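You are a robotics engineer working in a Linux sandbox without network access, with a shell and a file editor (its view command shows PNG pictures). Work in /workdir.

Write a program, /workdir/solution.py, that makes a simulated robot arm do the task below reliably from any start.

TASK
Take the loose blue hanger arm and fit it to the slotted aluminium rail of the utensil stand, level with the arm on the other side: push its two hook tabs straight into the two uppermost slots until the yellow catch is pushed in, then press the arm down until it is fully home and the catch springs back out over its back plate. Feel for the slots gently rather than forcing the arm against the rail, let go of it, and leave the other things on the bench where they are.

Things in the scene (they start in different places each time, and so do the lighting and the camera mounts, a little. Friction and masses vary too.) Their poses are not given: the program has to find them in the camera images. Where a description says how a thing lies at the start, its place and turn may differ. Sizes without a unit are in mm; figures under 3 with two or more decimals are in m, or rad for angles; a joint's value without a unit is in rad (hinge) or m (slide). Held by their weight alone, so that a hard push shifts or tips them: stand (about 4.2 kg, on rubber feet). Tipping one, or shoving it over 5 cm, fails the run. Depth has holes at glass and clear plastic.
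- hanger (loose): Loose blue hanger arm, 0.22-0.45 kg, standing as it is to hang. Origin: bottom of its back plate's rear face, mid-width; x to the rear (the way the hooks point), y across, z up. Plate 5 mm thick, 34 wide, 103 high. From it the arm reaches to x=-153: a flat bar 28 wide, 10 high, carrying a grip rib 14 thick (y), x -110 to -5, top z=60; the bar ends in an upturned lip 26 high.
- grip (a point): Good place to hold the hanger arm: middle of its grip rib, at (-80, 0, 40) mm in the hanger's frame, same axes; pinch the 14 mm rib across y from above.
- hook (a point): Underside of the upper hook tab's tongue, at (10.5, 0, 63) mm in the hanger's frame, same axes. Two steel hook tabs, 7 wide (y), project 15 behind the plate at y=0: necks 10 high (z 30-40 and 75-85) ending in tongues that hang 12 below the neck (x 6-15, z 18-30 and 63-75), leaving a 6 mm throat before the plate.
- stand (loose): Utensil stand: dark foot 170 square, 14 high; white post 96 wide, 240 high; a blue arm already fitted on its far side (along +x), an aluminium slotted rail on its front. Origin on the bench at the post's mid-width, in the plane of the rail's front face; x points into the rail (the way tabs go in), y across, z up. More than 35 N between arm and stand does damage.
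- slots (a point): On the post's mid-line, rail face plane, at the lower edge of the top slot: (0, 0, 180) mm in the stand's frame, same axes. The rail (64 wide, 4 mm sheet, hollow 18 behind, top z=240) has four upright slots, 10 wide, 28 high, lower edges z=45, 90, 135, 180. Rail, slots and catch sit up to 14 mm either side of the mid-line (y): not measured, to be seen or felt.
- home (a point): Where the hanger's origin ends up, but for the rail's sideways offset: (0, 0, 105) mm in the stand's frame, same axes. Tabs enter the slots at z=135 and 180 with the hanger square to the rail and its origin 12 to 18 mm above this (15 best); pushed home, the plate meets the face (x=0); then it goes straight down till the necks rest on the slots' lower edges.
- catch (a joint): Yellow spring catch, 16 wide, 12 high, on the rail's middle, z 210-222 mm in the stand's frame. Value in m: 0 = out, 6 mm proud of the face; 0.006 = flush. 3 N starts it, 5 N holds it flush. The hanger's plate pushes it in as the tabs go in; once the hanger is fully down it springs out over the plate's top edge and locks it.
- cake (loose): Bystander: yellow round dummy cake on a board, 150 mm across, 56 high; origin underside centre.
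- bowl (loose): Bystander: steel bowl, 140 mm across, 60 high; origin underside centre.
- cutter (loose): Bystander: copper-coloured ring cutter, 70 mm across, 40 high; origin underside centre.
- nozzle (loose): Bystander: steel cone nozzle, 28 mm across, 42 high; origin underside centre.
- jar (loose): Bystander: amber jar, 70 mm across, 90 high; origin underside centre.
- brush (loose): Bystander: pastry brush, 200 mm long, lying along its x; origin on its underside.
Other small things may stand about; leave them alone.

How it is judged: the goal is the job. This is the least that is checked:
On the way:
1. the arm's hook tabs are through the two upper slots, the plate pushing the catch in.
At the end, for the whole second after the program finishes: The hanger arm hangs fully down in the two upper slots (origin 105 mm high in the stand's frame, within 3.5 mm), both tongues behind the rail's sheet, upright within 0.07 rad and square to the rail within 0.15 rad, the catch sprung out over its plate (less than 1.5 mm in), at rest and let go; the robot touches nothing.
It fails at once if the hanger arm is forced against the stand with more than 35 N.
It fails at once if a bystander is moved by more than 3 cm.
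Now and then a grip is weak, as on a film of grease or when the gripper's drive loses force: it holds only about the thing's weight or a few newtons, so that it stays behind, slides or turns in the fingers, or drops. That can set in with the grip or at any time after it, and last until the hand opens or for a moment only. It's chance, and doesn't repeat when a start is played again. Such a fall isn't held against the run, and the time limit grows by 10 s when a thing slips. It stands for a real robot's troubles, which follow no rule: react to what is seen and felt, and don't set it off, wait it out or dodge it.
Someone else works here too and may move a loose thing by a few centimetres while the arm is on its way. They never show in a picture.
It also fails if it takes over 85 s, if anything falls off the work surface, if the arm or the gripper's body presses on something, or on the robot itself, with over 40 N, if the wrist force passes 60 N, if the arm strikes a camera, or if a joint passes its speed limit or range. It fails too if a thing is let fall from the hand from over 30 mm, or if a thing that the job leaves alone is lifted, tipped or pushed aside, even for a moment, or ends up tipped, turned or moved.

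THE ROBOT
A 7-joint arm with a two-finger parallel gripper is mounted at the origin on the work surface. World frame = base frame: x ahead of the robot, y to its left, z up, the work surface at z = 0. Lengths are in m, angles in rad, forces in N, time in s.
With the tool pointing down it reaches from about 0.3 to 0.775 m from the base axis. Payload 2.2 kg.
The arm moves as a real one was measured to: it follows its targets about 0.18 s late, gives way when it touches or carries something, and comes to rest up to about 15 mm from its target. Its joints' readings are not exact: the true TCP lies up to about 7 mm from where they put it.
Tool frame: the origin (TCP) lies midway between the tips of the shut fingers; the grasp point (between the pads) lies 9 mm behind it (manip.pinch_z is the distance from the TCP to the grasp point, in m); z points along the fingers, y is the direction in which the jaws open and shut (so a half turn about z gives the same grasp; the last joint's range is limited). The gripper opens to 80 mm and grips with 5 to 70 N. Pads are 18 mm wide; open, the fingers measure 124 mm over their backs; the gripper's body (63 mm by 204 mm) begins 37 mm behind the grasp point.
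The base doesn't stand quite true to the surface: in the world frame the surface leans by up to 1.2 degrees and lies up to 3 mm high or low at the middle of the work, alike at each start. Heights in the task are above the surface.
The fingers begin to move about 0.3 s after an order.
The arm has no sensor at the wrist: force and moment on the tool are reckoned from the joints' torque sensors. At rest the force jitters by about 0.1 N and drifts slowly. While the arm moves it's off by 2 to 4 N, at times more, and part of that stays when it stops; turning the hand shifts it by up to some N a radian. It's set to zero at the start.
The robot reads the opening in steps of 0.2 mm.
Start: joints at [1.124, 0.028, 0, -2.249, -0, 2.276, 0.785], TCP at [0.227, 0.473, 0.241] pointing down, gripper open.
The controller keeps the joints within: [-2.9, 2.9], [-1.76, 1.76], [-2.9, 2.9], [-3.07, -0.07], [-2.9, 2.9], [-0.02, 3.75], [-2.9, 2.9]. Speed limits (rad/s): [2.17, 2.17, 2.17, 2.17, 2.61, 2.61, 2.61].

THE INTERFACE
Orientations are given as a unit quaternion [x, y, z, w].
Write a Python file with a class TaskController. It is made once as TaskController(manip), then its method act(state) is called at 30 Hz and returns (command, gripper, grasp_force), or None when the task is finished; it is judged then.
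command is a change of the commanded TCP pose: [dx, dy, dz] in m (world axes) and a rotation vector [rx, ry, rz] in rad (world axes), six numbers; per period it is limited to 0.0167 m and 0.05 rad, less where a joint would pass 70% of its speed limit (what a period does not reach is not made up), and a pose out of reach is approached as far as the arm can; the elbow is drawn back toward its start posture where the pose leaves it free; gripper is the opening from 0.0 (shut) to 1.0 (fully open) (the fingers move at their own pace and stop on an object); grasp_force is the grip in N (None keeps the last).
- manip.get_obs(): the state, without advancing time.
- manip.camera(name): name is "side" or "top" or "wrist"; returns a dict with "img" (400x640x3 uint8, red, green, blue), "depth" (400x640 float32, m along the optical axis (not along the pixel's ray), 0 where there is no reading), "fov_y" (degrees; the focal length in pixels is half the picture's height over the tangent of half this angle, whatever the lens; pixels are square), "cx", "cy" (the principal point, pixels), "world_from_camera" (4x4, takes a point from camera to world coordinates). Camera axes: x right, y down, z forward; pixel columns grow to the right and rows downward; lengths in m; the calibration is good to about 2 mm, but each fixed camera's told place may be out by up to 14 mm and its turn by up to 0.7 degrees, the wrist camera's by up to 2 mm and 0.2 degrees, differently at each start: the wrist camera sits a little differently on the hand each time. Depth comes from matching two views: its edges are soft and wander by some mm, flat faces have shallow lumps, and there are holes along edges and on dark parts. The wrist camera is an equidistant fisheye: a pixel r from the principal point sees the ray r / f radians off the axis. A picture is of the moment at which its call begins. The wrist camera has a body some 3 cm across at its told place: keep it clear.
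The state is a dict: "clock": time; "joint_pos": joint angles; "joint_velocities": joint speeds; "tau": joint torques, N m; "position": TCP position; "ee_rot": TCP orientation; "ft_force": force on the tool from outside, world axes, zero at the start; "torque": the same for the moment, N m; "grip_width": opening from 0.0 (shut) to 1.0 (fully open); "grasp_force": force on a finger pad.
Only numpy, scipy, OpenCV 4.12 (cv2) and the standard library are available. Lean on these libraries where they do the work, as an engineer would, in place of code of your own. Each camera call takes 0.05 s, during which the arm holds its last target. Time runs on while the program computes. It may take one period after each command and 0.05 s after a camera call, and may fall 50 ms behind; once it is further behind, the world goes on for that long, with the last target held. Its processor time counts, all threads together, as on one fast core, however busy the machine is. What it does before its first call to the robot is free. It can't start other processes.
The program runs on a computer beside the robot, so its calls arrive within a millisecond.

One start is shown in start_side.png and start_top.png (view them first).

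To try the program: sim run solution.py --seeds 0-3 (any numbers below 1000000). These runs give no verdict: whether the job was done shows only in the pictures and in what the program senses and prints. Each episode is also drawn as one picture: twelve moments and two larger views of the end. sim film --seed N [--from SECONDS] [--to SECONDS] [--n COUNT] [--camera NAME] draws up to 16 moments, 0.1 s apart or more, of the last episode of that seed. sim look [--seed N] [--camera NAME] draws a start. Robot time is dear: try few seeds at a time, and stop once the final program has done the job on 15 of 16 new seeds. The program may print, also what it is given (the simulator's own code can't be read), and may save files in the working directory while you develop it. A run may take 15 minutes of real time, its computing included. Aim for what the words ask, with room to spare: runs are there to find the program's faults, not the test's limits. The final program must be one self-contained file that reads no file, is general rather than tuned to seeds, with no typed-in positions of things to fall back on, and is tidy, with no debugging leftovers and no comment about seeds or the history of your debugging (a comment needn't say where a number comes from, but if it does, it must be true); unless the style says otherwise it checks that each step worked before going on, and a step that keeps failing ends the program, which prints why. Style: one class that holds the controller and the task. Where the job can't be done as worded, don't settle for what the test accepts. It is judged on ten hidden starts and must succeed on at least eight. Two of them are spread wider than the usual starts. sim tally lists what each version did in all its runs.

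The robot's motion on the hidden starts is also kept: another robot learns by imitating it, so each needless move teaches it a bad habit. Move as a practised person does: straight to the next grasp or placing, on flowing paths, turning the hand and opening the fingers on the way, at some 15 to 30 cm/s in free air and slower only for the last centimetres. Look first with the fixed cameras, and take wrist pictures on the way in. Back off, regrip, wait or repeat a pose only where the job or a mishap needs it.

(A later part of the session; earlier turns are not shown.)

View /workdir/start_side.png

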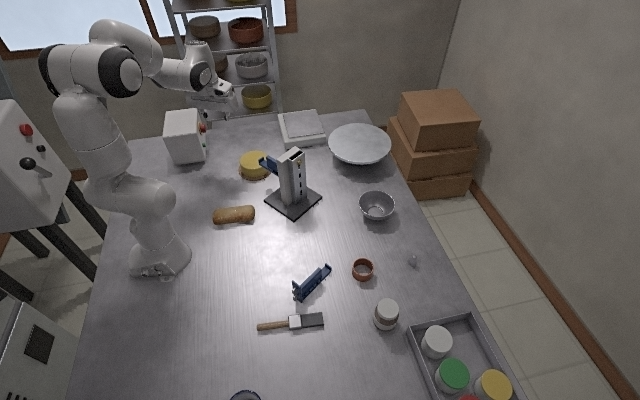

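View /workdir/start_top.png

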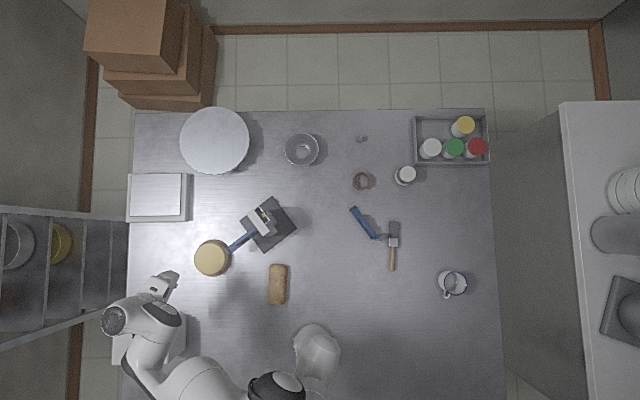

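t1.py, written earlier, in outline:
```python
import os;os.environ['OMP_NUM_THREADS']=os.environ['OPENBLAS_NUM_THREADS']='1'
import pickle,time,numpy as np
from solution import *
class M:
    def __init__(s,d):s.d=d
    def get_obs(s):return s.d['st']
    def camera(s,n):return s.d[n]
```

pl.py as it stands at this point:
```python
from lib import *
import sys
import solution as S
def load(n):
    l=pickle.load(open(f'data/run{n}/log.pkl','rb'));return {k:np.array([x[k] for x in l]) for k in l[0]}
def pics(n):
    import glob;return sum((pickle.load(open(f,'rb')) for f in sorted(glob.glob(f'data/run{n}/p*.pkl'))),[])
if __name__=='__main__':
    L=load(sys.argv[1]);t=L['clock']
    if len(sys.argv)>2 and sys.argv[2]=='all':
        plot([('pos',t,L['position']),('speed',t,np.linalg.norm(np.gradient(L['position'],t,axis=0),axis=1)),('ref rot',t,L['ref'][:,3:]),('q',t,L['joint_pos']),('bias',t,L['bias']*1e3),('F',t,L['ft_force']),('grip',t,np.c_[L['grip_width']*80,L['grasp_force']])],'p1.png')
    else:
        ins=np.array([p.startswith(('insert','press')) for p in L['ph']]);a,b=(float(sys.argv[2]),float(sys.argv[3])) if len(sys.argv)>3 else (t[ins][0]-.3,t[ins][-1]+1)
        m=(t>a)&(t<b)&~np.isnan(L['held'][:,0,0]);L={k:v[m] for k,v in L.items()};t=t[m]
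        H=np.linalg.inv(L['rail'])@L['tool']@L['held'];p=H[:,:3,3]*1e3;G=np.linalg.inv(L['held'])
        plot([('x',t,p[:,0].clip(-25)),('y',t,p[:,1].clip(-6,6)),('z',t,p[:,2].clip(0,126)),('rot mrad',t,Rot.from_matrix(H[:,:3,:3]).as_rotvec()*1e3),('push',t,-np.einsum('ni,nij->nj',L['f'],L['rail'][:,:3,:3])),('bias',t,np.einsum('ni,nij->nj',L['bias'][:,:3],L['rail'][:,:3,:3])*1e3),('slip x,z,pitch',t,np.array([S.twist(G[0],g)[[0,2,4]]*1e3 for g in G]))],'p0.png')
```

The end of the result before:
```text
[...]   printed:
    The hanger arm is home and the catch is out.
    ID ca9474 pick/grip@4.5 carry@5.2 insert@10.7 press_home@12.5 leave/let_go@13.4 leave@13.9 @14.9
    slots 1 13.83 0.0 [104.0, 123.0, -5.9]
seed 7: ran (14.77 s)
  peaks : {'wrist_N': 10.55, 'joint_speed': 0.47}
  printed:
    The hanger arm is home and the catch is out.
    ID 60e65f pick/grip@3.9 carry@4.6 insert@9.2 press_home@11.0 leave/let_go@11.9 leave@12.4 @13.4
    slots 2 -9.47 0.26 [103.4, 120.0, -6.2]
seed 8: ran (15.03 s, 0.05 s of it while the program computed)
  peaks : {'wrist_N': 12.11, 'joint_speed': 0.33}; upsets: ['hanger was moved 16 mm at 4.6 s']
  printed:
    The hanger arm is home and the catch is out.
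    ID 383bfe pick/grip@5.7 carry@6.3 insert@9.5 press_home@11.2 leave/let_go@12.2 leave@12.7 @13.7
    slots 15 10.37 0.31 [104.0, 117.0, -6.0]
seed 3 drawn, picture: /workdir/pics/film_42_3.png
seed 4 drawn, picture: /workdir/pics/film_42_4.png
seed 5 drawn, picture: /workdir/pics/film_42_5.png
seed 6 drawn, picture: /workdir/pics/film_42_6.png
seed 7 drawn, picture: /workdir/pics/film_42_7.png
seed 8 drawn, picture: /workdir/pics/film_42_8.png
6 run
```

```bash
cd /workdir; cat > t4.py <<'E'
from t1 import *
from pl import load,pics
import sys,lib
n=sys.argv[1];a,b=map(float,sys.argv[2:4]);L=load(n);o=[]
for p in pics(n):
    t=p['tag'][0] if p['tag'] else 0
    if a<t<b:
        i=np.searchsorted(L['clock'],t+.01);i=min(i,len(L['clock'])-1);h=L['held'][i]
        print(round(t,2),p['tag'][1],L['position'][i]*1e3,round(L['grip_width'][i]*80,1),round(L['grasp_force'][i],1),None if np.isnan(h[0,0]) else f(np.linalg.inv(h))[[0,1,2,4]])
        o.append(cv2.putText(p['img'][...,::-1].copy(),f"{t:.2f} {p['tag'][1]}",(5,20),0,.7,(0,255,255),2))
lib.sheet(o[::max(1,-(-len(o)//12))],'m.png',4,.72)
E
python3 t4.py 5 5.5 10.2; python3 pl.py 5; python3 pl.py 6 all
```

View /workdir/m.png

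View /workdir/p0.png

View /workdir/p1.png

```text
5.65 pick/grip [ 566.24 -207.44   34.34] 13.6 70.0 [-70.17   0.2   34.24  -0.42]
5.87 carry [ 566.42 -207.91   38.29] 13.6 70.0 [-70.19   0.04  34.31  -0.35]
6.15 carry [ 567.07 -206.07   91.09] 13.6 70.0 [-70.18   0.12  34.3   -0.34]
6.43 carry [ 565.99 -194.31  163.86] 13.6 70.0 [-69.79   0.02  37.76   4.18]
8.65 recover [ 569.67 -206.45   37.55] 33.9 0.0 None
9.67 regrip/grip [ 567.53 -206.84   38.67] 13.6 69.9 [-68.67   0.5   38.88  -0.21]
9.88 carry [ 566.74 -206.49   39.97] 13.6 69.9 [-68.66   0.46  38.85  -0.2 ]
10.17 carry [ 569.38 -207.05   85.21] 13.6 69.9 [-68.67   0.66  38.86  -0.17]
```

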